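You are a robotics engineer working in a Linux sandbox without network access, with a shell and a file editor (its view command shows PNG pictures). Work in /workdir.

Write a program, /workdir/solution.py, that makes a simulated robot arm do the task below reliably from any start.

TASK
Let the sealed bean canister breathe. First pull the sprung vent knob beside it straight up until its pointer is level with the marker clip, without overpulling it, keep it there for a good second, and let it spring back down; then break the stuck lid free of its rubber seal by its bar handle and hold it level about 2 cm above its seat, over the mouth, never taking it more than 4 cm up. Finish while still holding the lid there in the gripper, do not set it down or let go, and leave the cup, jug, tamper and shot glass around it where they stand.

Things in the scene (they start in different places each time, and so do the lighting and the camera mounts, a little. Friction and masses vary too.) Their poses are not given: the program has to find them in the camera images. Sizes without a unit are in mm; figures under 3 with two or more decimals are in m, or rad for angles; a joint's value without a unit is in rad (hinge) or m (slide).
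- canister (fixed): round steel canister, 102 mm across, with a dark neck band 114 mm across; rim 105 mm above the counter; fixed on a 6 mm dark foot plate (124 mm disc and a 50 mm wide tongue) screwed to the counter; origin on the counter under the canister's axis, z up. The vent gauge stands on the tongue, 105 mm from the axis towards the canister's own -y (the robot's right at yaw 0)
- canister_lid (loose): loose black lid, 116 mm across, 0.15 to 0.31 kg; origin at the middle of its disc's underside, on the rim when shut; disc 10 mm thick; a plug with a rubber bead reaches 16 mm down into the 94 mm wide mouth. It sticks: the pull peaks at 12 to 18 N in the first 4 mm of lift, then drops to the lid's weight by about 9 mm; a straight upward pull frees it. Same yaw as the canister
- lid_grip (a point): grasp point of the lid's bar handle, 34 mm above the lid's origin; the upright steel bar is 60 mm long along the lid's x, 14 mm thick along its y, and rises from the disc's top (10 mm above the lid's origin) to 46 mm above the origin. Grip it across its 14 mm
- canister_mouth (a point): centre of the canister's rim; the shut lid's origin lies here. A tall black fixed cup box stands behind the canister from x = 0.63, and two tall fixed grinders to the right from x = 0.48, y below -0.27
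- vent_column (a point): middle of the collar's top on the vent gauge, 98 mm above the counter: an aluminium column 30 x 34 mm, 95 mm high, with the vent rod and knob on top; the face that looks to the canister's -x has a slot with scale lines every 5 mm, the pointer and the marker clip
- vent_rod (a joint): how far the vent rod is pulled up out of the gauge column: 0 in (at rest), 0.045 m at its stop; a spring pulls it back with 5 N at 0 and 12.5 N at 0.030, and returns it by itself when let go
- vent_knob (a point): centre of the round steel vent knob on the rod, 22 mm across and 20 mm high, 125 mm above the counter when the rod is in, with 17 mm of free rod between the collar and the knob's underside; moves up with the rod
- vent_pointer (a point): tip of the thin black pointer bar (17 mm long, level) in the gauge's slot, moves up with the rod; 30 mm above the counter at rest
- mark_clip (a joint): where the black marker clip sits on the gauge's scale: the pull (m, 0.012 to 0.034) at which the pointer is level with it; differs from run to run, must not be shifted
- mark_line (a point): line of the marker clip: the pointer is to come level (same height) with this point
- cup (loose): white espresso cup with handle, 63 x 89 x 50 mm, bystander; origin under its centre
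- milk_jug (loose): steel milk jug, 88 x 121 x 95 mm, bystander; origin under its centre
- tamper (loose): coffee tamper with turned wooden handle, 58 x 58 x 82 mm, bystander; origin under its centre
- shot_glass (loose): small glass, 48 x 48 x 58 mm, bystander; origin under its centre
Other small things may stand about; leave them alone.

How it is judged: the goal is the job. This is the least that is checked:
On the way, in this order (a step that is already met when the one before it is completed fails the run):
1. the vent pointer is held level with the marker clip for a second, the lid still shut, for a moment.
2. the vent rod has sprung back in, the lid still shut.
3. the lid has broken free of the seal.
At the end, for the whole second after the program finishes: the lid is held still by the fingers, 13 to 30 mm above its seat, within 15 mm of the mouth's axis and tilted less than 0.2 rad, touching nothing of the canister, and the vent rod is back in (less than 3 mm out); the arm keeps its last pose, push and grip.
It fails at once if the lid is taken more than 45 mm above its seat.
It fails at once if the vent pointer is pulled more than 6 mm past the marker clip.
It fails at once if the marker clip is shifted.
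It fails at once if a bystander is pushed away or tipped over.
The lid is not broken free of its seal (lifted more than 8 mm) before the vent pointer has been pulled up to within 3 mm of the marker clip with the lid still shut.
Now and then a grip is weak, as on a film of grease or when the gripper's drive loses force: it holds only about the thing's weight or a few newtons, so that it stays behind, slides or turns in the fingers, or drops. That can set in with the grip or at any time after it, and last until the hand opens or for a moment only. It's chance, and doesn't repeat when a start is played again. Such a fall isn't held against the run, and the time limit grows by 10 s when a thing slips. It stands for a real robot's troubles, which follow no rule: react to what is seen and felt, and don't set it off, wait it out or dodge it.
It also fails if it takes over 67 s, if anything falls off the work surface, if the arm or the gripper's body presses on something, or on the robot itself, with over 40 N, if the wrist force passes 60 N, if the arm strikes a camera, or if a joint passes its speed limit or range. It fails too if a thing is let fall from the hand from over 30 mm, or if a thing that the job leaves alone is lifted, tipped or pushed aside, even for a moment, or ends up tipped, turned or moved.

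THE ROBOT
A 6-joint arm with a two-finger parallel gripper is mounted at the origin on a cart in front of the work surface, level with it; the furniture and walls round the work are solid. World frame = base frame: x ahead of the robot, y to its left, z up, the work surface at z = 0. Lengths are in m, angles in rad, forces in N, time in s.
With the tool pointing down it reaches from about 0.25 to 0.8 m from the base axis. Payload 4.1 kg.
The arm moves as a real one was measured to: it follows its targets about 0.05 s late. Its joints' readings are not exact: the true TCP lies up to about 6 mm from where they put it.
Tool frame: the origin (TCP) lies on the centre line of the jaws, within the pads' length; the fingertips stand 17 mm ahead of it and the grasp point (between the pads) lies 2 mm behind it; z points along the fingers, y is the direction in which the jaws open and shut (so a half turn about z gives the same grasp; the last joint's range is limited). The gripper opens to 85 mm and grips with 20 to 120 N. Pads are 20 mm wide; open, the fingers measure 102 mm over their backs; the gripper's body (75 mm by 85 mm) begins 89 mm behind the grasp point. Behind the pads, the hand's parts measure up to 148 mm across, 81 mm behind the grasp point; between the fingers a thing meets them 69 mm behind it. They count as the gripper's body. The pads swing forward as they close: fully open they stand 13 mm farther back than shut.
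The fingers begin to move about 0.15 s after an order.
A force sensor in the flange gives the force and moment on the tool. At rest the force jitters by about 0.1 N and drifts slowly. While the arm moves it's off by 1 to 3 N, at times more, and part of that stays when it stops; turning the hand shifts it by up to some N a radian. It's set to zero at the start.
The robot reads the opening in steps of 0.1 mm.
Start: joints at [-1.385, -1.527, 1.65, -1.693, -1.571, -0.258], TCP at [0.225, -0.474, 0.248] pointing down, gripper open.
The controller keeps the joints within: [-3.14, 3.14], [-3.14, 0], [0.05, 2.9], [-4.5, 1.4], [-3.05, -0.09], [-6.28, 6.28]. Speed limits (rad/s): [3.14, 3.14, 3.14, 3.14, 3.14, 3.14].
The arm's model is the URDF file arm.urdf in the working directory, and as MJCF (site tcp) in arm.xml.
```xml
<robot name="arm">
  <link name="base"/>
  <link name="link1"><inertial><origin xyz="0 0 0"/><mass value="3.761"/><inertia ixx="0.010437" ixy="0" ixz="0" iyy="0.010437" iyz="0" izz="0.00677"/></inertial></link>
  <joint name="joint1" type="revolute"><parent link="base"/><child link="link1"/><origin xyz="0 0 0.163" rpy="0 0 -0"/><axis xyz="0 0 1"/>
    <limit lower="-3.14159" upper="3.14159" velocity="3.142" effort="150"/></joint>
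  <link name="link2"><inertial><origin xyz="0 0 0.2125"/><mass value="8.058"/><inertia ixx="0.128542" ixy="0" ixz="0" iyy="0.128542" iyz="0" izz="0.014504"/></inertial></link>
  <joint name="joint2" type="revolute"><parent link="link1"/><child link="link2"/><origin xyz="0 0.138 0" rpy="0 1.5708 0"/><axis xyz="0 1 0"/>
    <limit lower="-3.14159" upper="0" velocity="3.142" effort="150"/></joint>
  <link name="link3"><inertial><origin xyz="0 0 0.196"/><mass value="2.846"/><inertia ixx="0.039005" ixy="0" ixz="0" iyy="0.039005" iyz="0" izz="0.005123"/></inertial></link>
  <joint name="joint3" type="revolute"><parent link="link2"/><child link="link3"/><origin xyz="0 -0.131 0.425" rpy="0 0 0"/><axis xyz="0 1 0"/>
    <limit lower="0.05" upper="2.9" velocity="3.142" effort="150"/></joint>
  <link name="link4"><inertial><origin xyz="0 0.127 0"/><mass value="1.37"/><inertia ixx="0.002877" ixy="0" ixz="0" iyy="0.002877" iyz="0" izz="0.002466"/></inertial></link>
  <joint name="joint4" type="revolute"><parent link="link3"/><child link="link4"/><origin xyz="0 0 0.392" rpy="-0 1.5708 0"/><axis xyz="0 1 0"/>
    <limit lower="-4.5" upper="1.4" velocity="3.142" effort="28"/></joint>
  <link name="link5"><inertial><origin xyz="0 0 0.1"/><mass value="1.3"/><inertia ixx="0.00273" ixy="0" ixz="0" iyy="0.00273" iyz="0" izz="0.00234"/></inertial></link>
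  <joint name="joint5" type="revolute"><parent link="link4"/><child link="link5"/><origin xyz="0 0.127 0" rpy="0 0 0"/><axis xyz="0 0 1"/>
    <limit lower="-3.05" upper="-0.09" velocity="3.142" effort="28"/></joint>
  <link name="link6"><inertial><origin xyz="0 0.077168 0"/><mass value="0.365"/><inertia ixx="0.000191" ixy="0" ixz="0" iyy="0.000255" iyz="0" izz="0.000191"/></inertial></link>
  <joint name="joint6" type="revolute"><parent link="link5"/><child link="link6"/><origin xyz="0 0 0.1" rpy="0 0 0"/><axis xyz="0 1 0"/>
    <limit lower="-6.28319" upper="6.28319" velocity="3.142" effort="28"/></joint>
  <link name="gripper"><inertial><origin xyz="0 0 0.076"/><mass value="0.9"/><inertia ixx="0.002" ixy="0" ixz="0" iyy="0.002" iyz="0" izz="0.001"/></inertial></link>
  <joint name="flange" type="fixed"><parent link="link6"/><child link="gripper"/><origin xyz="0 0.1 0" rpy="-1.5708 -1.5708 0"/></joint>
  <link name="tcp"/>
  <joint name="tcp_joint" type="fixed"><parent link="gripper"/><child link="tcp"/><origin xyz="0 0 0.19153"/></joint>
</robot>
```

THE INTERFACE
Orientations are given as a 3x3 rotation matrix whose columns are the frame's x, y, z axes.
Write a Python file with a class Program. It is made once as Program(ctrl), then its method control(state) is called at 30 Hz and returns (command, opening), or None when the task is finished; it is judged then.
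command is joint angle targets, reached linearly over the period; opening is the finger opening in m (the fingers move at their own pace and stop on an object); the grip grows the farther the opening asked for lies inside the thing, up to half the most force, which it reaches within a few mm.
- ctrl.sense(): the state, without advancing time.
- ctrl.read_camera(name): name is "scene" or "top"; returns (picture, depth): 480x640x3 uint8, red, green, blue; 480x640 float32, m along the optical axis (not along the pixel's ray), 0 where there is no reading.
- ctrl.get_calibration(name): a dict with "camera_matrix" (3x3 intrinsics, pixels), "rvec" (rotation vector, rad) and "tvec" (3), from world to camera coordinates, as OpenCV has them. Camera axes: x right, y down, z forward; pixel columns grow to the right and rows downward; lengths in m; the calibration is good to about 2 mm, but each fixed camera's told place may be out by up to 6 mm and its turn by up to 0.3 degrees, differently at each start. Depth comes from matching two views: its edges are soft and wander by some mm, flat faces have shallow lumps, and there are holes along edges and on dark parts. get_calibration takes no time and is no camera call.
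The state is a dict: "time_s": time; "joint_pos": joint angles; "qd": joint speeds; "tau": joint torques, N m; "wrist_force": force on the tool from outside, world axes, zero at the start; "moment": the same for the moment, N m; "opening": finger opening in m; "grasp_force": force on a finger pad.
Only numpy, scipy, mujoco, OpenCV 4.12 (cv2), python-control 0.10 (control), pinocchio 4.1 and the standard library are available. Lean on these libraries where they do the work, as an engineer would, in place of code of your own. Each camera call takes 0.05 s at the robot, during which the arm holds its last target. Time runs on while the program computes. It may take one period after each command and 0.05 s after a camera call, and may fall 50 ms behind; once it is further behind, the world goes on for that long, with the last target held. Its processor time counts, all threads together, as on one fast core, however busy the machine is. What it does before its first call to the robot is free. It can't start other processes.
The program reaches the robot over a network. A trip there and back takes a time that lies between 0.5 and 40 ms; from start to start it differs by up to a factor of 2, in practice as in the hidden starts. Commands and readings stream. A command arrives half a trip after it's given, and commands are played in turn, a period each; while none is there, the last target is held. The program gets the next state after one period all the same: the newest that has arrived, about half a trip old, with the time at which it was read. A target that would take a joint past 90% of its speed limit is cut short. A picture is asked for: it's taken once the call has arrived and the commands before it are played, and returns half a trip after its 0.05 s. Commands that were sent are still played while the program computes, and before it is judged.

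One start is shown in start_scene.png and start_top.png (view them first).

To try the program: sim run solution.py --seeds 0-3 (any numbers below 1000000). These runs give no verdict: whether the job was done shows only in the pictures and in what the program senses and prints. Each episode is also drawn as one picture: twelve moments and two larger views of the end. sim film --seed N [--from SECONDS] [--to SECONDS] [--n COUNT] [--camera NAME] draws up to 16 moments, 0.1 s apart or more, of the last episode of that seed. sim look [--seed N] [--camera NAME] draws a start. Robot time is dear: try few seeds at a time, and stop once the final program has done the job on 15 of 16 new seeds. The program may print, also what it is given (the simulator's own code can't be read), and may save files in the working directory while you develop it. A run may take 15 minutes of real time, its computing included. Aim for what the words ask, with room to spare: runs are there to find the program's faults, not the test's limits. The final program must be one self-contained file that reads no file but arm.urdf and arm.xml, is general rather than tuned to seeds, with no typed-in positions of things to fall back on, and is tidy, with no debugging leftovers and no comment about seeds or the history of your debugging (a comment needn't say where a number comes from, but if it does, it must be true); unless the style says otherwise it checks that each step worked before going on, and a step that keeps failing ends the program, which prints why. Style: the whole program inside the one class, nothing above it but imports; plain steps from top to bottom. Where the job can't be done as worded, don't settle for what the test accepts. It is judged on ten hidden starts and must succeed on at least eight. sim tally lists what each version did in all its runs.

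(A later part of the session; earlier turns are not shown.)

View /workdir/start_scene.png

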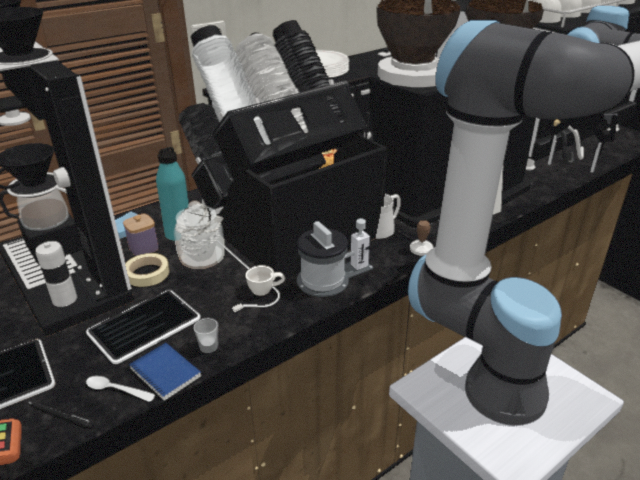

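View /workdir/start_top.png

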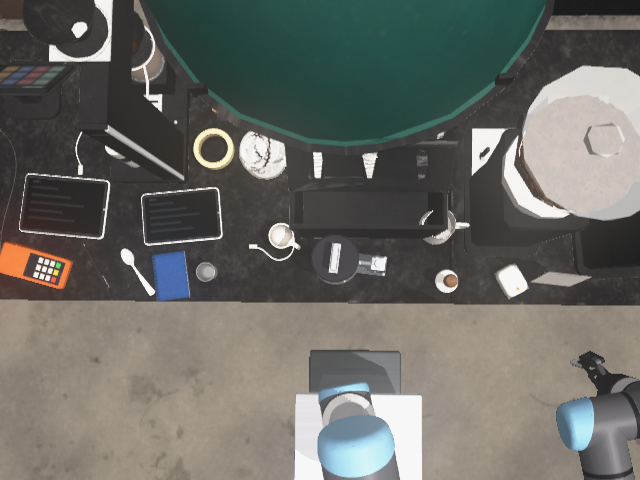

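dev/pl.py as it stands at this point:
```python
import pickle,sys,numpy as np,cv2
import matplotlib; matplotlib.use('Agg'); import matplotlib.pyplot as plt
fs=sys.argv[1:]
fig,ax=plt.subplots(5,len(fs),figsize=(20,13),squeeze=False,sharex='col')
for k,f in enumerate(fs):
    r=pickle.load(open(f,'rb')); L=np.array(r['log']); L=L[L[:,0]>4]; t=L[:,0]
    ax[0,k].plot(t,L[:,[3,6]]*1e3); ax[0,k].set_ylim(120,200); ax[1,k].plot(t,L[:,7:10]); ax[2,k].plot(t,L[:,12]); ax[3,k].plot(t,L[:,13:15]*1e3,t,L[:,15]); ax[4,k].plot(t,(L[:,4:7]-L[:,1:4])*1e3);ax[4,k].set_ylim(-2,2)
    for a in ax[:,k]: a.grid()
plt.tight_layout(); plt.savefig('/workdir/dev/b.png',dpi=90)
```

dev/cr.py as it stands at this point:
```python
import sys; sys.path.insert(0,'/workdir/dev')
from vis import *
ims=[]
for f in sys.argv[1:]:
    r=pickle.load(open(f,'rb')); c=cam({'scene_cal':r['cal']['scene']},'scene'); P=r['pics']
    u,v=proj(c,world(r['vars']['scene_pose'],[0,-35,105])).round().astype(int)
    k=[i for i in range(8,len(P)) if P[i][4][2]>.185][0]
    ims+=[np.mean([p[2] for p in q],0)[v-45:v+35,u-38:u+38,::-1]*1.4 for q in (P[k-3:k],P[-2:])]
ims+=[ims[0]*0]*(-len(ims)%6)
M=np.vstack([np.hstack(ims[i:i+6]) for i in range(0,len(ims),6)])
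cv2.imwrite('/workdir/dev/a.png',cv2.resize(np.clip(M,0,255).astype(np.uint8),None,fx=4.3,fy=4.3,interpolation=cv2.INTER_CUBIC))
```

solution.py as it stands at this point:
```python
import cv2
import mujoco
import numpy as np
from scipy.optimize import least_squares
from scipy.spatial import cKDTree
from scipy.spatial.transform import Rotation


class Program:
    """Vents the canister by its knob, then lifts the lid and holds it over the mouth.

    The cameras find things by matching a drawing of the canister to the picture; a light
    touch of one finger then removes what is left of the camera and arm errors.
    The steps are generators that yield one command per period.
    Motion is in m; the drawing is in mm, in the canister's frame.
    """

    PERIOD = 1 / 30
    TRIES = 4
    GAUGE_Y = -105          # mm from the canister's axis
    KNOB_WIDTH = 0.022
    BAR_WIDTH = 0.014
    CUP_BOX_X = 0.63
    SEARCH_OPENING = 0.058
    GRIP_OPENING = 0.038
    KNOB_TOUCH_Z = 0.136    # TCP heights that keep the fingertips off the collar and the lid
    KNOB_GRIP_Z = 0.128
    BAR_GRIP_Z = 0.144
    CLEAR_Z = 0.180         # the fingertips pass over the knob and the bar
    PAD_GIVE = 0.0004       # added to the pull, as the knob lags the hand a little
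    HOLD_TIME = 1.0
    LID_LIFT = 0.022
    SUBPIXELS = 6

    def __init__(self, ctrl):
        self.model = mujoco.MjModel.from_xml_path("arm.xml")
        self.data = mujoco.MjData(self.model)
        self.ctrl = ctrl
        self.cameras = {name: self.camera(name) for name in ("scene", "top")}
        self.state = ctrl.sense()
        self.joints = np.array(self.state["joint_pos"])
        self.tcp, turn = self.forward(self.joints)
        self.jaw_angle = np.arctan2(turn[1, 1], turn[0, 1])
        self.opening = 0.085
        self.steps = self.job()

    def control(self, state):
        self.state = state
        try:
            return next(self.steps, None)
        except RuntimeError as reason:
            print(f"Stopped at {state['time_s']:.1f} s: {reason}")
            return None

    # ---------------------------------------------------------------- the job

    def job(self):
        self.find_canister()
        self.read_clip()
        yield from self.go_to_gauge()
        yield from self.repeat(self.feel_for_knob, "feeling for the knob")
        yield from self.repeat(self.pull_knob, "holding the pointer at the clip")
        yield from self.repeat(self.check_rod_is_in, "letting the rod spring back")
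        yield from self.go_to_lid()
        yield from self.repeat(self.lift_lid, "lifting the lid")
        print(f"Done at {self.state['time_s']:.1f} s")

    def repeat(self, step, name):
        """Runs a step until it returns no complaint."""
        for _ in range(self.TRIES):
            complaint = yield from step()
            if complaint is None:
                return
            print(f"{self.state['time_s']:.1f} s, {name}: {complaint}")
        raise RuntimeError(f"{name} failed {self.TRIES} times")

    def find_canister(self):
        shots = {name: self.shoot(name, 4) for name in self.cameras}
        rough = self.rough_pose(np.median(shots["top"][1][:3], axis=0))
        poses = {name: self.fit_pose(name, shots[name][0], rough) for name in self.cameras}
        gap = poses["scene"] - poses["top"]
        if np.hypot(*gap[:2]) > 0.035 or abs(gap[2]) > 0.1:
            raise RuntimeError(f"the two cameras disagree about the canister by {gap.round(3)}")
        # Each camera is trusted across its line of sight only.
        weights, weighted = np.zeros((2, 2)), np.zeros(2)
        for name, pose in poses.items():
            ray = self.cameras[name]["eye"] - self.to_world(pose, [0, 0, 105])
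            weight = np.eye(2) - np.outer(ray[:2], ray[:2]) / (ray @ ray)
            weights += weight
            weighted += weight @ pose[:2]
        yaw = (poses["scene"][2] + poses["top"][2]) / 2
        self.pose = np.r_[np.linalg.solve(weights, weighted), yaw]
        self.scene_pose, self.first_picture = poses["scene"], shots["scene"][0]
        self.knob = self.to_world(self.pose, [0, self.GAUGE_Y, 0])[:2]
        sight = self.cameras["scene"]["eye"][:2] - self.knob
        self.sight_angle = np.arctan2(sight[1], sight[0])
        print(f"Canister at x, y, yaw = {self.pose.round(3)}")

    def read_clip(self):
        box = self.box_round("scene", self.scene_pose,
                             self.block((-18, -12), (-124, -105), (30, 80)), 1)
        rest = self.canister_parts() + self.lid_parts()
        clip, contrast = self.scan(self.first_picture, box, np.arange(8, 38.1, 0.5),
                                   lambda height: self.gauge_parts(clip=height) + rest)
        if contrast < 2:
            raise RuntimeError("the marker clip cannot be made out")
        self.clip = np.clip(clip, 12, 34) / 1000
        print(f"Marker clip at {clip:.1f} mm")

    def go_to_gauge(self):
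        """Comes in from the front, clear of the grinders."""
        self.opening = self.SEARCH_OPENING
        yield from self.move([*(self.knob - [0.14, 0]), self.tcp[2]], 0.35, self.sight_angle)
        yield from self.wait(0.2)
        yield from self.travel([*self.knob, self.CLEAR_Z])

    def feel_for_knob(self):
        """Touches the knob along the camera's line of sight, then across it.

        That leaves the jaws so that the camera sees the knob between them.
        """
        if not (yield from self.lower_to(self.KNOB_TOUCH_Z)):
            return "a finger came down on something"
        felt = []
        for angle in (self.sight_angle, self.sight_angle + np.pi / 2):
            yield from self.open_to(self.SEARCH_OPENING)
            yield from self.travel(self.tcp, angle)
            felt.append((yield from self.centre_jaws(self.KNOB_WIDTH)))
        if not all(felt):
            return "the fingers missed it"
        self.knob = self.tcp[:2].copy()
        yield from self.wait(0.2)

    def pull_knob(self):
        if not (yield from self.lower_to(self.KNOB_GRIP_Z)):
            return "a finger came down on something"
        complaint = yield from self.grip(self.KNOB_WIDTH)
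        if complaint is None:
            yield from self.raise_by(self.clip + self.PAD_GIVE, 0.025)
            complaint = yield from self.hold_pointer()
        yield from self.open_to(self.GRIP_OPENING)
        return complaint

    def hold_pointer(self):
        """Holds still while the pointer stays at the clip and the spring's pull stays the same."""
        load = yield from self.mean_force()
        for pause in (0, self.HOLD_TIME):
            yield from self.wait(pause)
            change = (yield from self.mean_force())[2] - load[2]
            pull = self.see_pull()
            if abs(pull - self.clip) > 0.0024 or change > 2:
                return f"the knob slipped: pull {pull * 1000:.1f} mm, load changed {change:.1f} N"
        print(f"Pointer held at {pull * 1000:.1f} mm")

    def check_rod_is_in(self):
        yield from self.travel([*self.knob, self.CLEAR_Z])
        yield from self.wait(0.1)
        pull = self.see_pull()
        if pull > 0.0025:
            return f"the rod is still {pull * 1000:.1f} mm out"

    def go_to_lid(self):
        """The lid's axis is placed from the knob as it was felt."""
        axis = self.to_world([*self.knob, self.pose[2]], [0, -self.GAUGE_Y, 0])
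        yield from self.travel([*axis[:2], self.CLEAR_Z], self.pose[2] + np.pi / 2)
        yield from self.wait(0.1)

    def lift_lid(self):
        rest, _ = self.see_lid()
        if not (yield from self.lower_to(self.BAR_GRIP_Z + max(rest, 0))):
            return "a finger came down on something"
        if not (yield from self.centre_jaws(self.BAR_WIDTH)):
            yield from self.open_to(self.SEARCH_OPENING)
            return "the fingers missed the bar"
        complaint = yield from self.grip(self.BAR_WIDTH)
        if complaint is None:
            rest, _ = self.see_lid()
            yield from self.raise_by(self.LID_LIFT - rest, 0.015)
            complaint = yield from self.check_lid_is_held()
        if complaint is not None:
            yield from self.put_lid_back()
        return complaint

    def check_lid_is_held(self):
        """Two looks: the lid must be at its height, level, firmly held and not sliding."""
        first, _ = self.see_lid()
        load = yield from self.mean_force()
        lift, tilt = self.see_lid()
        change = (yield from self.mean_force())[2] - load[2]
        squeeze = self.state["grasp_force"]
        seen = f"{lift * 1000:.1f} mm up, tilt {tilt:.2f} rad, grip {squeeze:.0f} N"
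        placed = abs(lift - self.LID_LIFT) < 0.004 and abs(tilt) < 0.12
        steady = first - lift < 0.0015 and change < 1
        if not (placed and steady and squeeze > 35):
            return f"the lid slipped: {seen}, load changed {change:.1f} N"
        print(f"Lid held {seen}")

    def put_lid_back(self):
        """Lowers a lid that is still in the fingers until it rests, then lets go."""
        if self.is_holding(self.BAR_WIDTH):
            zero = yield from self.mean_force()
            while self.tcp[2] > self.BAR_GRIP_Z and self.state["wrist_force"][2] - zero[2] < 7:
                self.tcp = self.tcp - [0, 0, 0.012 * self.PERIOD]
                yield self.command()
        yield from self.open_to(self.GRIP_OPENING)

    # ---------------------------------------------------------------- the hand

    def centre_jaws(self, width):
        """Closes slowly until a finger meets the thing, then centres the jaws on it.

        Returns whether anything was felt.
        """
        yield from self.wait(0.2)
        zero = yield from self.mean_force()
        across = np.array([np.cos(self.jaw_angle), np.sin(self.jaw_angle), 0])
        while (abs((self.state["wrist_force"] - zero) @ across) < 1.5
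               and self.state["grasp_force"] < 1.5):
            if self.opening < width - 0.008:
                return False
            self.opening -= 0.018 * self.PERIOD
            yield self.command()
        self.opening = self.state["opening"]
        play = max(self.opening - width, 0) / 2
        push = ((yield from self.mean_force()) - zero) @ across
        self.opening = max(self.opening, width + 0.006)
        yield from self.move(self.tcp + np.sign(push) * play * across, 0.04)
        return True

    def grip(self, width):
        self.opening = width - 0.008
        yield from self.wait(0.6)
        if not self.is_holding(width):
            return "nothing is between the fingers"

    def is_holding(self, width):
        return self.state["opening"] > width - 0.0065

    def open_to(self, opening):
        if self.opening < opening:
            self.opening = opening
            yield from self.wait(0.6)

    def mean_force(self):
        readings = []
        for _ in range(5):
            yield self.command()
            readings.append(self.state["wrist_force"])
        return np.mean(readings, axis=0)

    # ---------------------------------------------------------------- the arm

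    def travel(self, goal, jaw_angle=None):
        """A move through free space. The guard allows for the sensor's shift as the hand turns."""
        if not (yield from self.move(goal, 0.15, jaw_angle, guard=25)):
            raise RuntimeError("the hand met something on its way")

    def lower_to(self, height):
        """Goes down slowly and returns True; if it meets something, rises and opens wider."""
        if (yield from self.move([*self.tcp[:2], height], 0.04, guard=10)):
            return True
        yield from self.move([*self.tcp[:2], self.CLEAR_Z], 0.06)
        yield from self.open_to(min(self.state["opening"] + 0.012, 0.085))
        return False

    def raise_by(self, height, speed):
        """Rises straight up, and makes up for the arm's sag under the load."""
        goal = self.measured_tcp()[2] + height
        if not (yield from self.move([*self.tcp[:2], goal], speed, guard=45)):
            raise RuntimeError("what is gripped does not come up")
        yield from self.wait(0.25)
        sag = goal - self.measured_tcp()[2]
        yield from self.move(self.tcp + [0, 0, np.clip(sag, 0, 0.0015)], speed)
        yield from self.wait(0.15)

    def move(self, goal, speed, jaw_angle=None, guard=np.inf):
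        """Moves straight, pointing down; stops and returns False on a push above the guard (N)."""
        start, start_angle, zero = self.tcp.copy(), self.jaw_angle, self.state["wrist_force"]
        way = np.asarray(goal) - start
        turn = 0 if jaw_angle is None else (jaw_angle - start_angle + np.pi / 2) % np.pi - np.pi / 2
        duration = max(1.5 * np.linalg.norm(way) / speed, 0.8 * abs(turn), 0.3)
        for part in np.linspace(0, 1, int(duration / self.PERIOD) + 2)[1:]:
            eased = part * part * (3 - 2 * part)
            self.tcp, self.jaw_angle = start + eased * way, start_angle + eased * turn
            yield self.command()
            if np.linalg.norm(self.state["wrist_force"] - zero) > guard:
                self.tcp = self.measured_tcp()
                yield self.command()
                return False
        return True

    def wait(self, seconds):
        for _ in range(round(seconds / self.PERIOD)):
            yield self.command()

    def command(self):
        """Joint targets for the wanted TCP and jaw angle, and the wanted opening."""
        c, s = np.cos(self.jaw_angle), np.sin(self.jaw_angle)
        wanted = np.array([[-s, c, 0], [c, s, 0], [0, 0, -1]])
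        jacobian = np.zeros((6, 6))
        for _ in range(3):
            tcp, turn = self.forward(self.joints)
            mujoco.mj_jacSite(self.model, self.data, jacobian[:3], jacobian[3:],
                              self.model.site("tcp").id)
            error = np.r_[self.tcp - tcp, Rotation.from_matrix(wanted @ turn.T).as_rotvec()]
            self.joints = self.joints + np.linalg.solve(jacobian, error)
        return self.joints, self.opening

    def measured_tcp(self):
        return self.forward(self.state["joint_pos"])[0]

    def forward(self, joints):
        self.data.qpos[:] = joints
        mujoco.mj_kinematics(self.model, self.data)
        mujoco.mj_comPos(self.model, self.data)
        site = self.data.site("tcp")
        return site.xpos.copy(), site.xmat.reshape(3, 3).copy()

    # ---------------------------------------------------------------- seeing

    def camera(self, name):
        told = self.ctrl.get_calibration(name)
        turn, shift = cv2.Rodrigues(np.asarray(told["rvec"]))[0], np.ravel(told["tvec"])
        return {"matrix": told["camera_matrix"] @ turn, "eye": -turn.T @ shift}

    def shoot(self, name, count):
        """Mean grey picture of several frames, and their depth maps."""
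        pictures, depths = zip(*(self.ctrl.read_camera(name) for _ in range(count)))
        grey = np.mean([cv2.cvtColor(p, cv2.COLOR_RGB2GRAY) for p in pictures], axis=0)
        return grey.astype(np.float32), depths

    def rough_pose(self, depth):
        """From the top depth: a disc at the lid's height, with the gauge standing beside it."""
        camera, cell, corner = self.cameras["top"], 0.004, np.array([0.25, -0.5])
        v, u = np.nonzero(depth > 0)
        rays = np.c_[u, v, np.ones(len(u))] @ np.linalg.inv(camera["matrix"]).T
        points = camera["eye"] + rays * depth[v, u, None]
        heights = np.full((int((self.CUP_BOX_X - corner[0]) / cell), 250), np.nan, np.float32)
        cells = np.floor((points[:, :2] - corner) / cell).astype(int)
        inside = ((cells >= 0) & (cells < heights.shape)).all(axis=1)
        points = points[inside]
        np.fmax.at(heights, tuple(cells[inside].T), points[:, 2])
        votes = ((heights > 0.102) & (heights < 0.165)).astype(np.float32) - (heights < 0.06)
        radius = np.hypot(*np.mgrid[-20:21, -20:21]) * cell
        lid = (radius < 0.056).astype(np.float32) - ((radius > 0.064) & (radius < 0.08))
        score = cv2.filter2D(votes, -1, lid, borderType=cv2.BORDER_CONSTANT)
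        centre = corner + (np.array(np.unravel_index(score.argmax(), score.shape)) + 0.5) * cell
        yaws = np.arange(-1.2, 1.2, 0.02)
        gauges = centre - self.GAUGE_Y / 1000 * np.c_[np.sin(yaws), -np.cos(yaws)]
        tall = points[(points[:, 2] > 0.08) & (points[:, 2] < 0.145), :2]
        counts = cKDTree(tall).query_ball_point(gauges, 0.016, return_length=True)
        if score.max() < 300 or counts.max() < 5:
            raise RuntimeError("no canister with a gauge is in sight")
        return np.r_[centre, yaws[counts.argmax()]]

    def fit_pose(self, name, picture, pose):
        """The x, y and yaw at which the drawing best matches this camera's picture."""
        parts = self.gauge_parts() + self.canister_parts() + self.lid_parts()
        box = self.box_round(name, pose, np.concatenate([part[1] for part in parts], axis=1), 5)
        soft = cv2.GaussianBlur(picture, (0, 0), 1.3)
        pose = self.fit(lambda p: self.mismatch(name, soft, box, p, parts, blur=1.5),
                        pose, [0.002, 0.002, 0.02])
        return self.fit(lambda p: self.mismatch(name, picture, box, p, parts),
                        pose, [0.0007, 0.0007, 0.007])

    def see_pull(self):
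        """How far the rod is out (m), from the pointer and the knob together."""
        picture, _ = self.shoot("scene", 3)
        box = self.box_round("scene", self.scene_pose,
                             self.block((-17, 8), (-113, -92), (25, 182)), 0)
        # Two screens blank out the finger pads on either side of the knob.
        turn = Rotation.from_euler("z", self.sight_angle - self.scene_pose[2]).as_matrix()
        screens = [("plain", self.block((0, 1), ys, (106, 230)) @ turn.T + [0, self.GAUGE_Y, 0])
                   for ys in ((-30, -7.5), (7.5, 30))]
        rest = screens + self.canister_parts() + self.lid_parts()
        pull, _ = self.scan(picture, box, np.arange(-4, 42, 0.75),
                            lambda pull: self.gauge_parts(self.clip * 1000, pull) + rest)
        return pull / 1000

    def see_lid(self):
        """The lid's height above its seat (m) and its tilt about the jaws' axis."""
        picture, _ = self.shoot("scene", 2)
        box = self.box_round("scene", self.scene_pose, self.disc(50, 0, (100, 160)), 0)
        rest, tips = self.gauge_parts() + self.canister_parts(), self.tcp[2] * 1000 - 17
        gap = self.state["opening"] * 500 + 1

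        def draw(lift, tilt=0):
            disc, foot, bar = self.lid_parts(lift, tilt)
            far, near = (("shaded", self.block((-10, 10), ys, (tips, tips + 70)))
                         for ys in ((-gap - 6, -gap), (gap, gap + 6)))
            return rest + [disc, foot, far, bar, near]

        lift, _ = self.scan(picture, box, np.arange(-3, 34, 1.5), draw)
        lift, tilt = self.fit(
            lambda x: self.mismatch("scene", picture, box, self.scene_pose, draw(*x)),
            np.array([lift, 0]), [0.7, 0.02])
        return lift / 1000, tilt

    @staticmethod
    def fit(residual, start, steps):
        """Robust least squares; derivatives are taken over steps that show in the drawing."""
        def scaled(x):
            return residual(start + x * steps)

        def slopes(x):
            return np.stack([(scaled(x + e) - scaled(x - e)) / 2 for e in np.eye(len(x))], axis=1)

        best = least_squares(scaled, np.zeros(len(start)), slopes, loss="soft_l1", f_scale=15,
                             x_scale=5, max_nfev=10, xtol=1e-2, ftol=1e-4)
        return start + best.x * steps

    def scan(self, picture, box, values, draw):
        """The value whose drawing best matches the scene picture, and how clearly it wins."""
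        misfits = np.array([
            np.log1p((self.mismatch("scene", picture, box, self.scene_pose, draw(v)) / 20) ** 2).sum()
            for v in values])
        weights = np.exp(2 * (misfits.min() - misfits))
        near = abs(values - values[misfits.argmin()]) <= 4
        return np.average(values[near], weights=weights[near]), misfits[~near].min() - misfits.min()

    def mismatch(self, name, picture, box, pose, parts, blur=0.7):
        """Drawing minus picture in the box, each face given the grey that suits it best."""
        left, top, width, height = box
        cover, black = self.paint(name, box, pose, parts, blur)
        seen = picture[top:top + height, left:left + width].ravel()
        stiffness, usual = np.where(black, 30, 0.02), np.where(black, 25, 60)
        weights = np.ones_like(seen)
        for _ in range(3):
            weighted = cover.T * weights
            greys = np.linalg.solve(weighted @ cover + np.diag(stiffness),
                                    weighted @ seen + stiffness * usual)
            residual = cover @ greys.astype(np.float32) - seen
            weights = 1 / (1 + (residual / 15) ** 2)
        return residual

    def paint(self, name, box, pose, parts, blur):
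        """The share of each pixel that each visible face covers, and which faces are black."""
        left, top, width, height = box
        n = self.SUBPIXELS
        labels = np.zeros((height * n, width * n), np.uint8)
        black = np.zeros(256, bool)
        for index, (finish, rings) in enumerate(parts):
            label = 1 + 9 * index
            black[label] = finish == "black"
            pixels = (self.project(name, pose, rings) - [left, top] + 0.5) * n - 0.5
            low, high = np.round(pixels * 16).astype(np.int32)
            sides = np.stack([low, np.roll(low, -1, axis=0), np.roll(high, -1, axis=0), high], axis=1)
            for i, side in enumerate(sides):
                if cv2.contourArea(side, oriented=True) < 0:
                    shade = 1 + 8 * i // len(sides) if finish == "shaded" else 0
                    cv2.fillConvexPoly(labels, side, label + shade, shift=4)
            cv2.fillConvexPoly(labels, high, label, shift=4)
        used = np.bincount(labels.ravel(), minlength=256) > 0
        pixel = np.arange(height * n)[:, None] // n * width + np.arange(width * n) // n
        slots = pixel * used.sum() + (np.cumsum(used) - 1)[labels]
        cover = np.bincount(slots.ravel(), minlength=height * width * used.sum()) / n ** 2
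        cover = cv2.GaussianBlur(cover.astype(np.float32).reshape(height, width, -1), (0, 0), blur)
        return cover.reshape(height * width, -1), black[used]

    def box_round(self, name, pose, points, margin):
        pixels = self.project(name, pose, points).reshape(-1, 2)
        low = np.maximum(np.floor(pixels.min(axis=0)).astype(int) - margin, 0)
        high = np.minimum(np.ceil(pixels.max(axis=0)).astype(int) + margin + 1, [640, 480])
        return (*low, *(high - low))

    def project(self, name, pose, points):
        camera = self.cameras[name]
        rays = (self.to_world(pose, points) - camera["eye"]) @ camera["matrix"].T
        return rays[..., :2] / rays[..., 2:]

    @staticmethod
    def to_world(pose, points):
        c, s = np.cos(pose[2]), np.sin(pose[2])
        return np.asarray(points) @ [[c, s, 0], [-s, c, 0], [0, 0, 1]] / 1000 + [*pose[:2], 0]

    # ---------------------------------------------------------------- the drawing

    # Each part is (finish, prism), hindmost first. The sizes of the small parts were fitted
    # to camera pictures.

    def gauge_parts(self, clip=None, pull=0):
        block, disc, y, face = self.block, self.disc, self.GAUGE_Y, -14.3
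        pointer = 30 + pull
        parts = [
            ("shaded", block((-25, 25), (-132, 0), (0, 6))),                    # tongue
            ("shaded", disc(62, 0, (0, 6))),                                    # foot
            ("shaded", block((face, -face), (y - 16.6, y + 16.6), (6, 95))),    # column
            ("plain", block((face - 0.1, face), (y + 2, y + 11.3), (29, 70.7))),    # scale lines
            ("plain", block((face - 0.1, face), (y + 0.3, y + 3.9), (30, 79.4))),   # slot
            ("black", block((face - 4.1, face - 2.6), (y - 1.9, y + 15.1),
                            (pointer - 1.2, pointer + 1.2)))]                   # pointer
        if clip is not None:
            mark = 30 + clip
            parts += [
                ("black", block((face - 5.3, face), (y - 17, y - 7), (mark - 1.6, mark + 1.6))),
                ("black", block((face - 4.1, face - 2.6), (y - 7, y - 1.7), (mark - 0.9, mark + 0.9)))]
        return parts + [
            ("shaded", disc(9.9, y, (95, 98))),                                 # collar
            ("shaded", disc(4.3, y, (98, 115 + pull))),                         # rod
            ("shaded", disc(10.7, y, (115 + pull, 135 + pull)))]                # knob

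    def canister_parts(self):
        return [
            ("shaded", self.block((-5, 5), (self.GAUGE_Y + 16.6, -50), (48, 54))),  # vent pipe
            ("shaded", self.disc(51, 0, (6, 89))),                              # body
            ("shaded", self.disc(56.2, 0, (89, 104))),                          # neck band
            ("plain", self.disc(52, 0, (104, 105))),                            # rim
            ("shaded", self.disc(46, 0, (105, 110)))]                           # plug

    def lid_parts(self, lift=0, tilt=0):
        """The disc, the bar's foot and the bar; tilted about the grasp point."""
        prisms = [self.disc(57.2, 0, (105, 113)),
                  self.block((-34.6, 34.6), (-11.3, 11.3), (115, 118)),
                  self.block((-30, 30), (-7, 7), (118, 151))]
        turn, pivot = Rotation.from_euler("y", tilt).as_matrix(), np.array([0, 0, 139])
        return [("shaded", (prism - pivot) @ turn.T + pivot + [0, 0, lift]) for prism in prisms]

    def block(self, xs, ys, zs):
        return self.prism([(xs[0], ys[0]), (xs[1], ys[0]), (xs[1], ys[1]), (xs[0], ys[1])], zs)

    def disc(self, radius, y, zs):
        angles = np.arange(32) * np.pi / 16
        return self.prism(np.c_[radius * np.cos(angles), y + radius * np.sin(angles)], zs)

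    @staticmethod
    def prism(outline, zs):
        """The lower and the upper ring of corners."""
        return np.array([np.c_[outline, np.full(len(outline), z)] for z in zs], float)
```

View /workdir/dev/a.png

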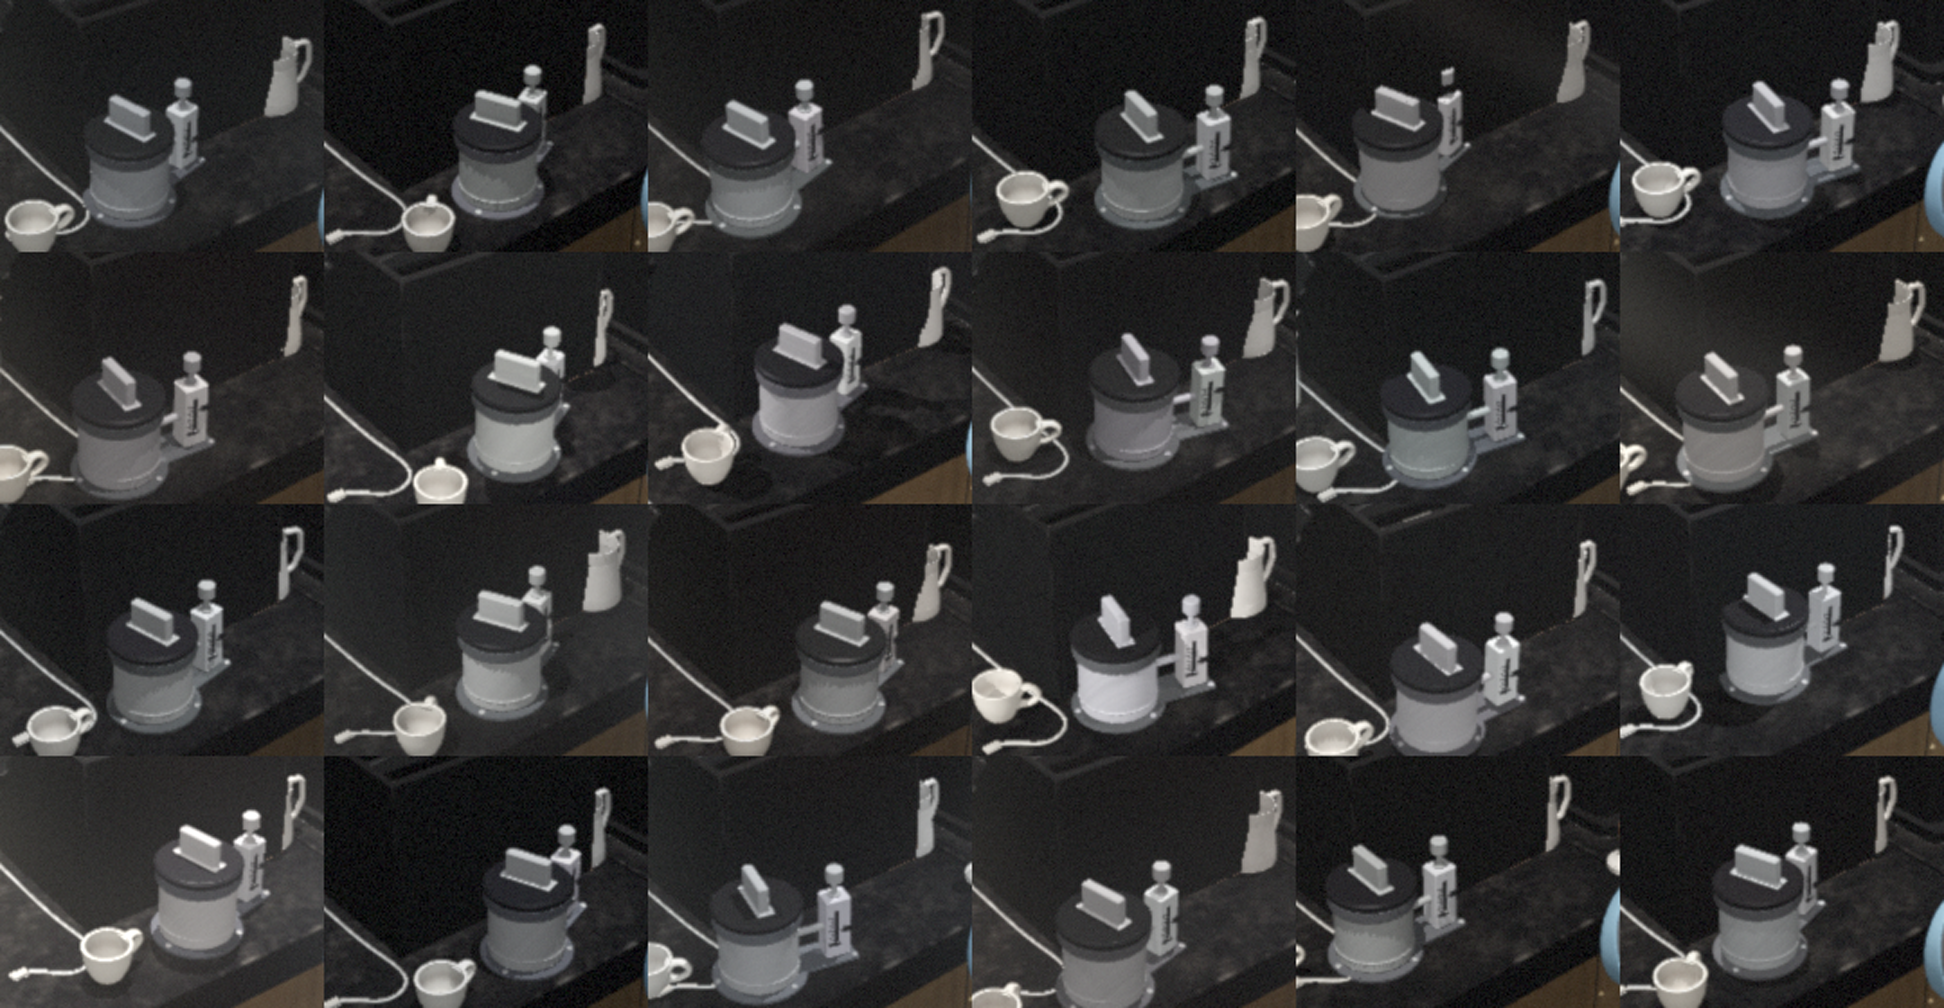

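```bash
cd /workdir; sed -i 's/CLEAR_Z = 0.180 /CLEAR_Z = 0.185 /' solution.py; cat solution.py dev/wrap.txt > rec.py; sim run rec.py --seeds 31,34,37,43,49
```

```text
seed 31: ran (52.58 s, 2.03 s of it while the program computed)
  peaks (forces smoothed over 0.04 s; joint_speed as a share of its limit): {'wrist_N': 26.4, 'joint_speed': 0.58}
  printed:
    Canister at x, y, yaw = [0.477 0.032 0.214]
    Marker clip at 26.6 mm
    Pointer held at 27.5 mm
    33.5 s, lifting the lid: the lid slipped: 16.1 mm up, tilt -0.01 rad, grip 64 N, load changed -0.0 N
    43.8 s, lifting the lid: the lid slipped: 0.0 mm up, tilt -0.01 rad, grip 18 N, load changed 0.0 N
    Lid held 20.4 mm up, tilt -0.02 rad, grip 60 N
    Done at 51.3 s
    /workdir/dev/r_38923.pkl
seed 34: ran (33.74 s, 1.23 s of it while the program computed)
  peaks (forces smoothed over 0.04 s; joint_speed as a share of its limit): {'wrist_N': 20.82, 'joint_speed': 0.58}
  printed:
    Canister at x, y, yaw = [0.456 0.149 0.194]
    Marker clip at 23.9 mm
    Pointer held at 23.3 mm
    Lid held 20.9 mm up, tilt 0.01 rad, grip 61 N
    Done at 32.4 s
    /workdir/dev/r_52188.pkl
seed 37: ran (42.95 s, 1.48 s of it while the program computed)
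  peaks (forces smoothed over 0.04 s; joint_speed as a share of its limit): {'wrist_N': 22.93, 'joint_speed': 0.58}
  printed:
    Canister at x, y, yaw = [0.503 0.114 0.234]
    Marker clip at 17.1 mm
    Pointer held at 17.0 mm
    34.1 s, lifting the lid: the lid slipped: -0.0 mm up, tilt -0.00 rad, grip 6 N, load changed -0.0 N
    Lid held 21.2 mm up, tilt -0.01 rad, grip 61 N
    Done at 41.6 s
    /workdir/dev/r_45630.pkl
seed 43: ran (33.34 s, 1.27 s of it while the program computed)
  peaks (forces smoothed over 0.04 s; joint_speed as a share of its limit): {'wrist_N': 19.42, 'joint_speed': 0.58}
  printed:
    Canister at x, y, yaw = [ 0.478  0.166 -0.092]
    Marker clip at 33.1 mm
    Pointer held at 33.6 mm
    Lid held 21.0 mm up, tilt -0.00 rad, grip 60 N
    Done at 32.0 s
    /workdir/dev/r_60020.pkl
seed 49: ran (33.51 s, 1.76 s of it while the program computed)
  peaks (forces smoothed over 0.04 s; joint_speed as a share of its limit): {'wrist_N': 21.74, 'joint_speed': 0.58}
  printed:
    Canister at x, y, yaw = [0.479 0.103 0.177]
    Marker clip at 23.4 mm
    Pointer held at 23.9 mm
    Lid held 21.0 mm up, tilt -0.00 rad, grip 61 N
    Done at 32.2 s
    /workdir/dev/r_46520.pkl
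seed 31 drawn, picture: /workdir/pics/film_27_31.png
seed 34 drawn, picture: /workdir/pics/film_27_34.png
seed 37 drawn, picture: /workdir/pics/film_27_37.png
seed 43 drawn, picture: /workdir/pics/film_27_43.png
seed 49 drawn, picture: /workdir/pics/film_27_49.png
5 run
```

```bash
cd /workdir; ls -tr pics/look* | tr '\n' ' '; echo; python3 -c "
import glob,os
t=sorted(glob.glob('pics/look*'),key=os.path.getmtime); print([30+t.index(f) for f in sorted(t)])"; python3 dev/pl.py dev/r_38923.pkl dev/r_45630.pkl
```

View /workdir/dev/b.png

```text
pics/look_3.png pics/look_4.png pics/look_5.png pics/look_6.png pics/look_7.png pics/look_8.png pics/look_9.png pics/look_10.png pics/look_11.png pics/look_12.png pics/look_13.png pics/look_14.png pics/look_15.png pics/look_16.png pics/look_17.png pics/look_18.png pics/look_19.png pics/look_20.png pics/look_21.png pics/look_22.png pics/look_23.png pics/look_24.png pics/look_25.png pics/look_26.png 
[37, 38, 39, 40, 41, 42, 43, 44, 45, 46, 47, 48, 49, 50, 51, 52, 53, 30, 31, 32, 33, 34, 35, 36]
```

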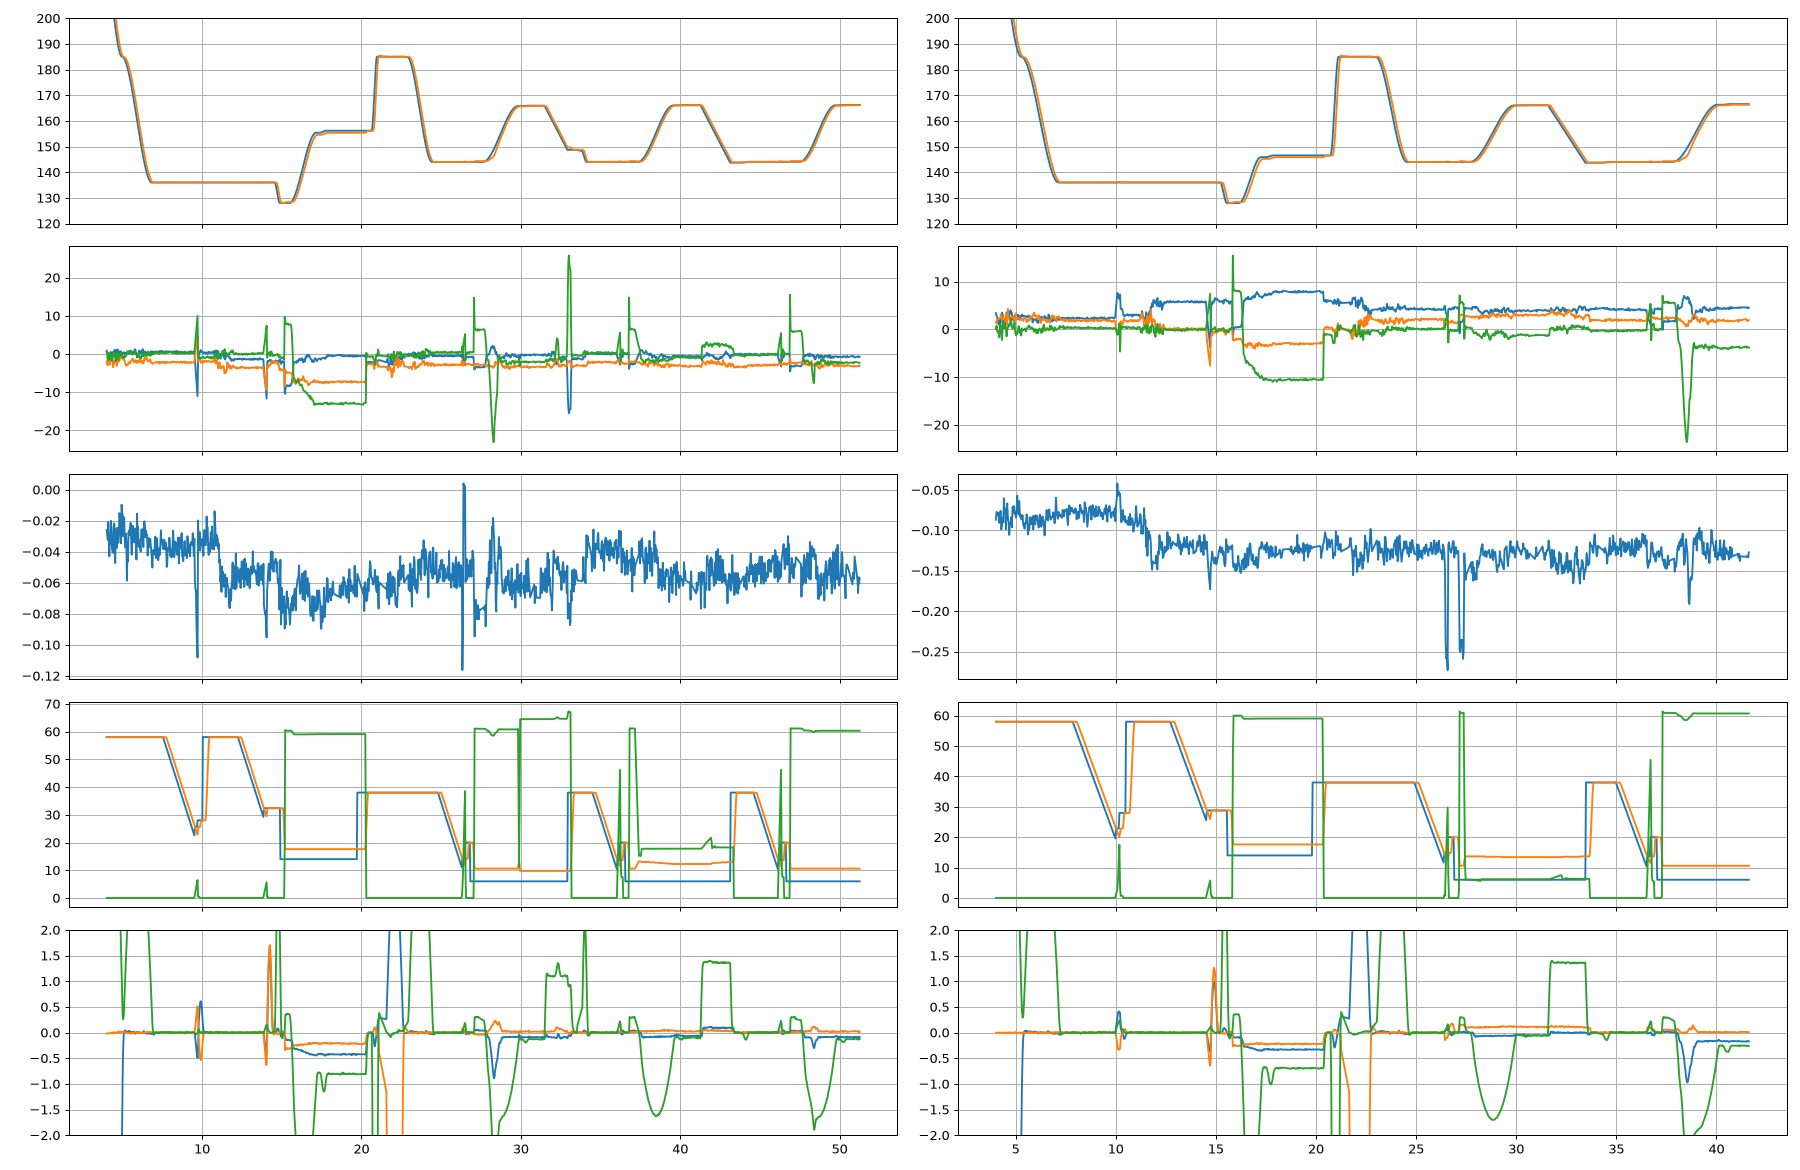

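```bash
cd /workdir; sed -i 's/0.012 \* self.PERIOD/0.009 * self.PERIOD/' solution.py; cat solution.py dev/wrap.txt > rec.py; sim run rec.py --seeds 32,38,41,44,50 | tee dev/o.txt; python3 dev/cr.py $(grep -o '/workdir/dev/r_.*pkl' dev/o.txt)
```

View /workdir/dev/a.png

```text
seed 32: ran (32.23 s, 1.34 s of it while the program computed)
  peaks (forces smoothed over 0.04 s; joint_speed as a share of its limit): {'wrist_N': 20.15, 'joint_speed': 0.58}
  printed:
    Canister at x, y, yaw = [0.455 0.021 0.369]
    Marker clip at 22.7 mm
    Pointer held at 22.3 mm
    Lid held 20.7 mm up, tilt -0.01 rad, grip 60 N
    Done at 30.9 s
    /workdir/dev/r_49269.pkl
seed 38: ran (33.7 s, 1.58 s of it while the program computed)
  peaks (forces smoothed over 0.04 s; joint_speed as a share of its limit): {'wrist_N': 22.86, 'joint_speed': 0.58}
  printed:
    Canister at x, y, yaw = [0.467 0.053 0.419]
    Marker clip at 28.5 mm
    Pointer held at 28.3 mm
    Lid held 21.5 mm up, tilt -0.01 rad, grip 61 N
    Done at 32.4 s
    /workdir/dev/r_58736.pkl
seed 41: ran (34.15 s, 1.38 s of it while the program computed)
  peaks (forces smoothed over 0.04 s; joint_speed as a share of its limit): {'wrist_N': 12.83, 'joint_speed': 0.58}
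  printed:
    Canister at x, y, yaw = [0.512 0.132 0.274]
    Marker clip at 20.6 mm
    18.6 s, holding the pointer at the clip: the knob slipped: pull 23.2 mm, load changed 0.0 N
    23.3 s, holding the pointer at the clip: the knob slipped: pull 23.2 mm, load changed -0.0 N
    28.0 s, holding the pointer at the clip: the knob slipped: pull 23.2 mm, load changed 0.0 N
    32.8 s, holding the pointer at the clip: the knob slipped: pull 23.1 mm, load changed 0.1 N
    Stopped at 32.8 s: holding the pointer at the clip failed 4 times
    /workdir/dev/r_45113.pkl
seed 44: ran (32.37 s, 1.39 s of it while the program computed)
  peaks (forces smoothed over 0.04 s; joint_speed as a share of its limit): {'wrist_N': 19.1, 'joint_speed': 0.58}
  printed:
    Canister at x, y, yaw = [0.47  0.037 0.431]
    Marker clip at 25.1 mm
    Pointer held at 26.0 mm
    Lid held 21.0 mm up, tilt -0.01 rad, grip 60 N
    Done at 31.0 s
    /workdir/dev/r_63201.pkl
seed 50: ran (33.55 s, 1.6 s of it while the program computed)
  peaks (forces smoothed over 0.04 s; joint_speed as a share of its limit): {'wrist_N': 18.81, 'joint_speed': 0.58}
  printed:
    Canister at x, y, yaw = [0.466 0.059 0.418]
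    Marker clip at 31.3 mm
    Pointer held at 29.9 mm
    Lid held 21.3 mm up, tilt -0.01 rad, grip 60 N
    Done at 32.2 s
    /workdir/dev/r_40318.pkl
seed 32 drawn, picture: /workdir/pics/film_32_32.png
seed 38 drawn, picture: /workdir/pics/film_32_38.png
seed 41 drawn, picture: /workdir/pics/film_32_41.png
seed 44 drawn, picture: /workdir/pics/film_32_44.png
seed 50 drawn, picture: /workdir/pics/film_32_50.png
5 run
Traceback (most recent call last):
  File "/workdir/dev/cr.py", line 7, in <module>
    k=[i for i in range(8,len(P)) if P[i][4][2]>.185][0]
      ~~~~~~~~~~~~~~~~~~~~~~~~~~~~~~~~~~~~~~~~~~~~~~~^^^
IndexError: list index out of range
```

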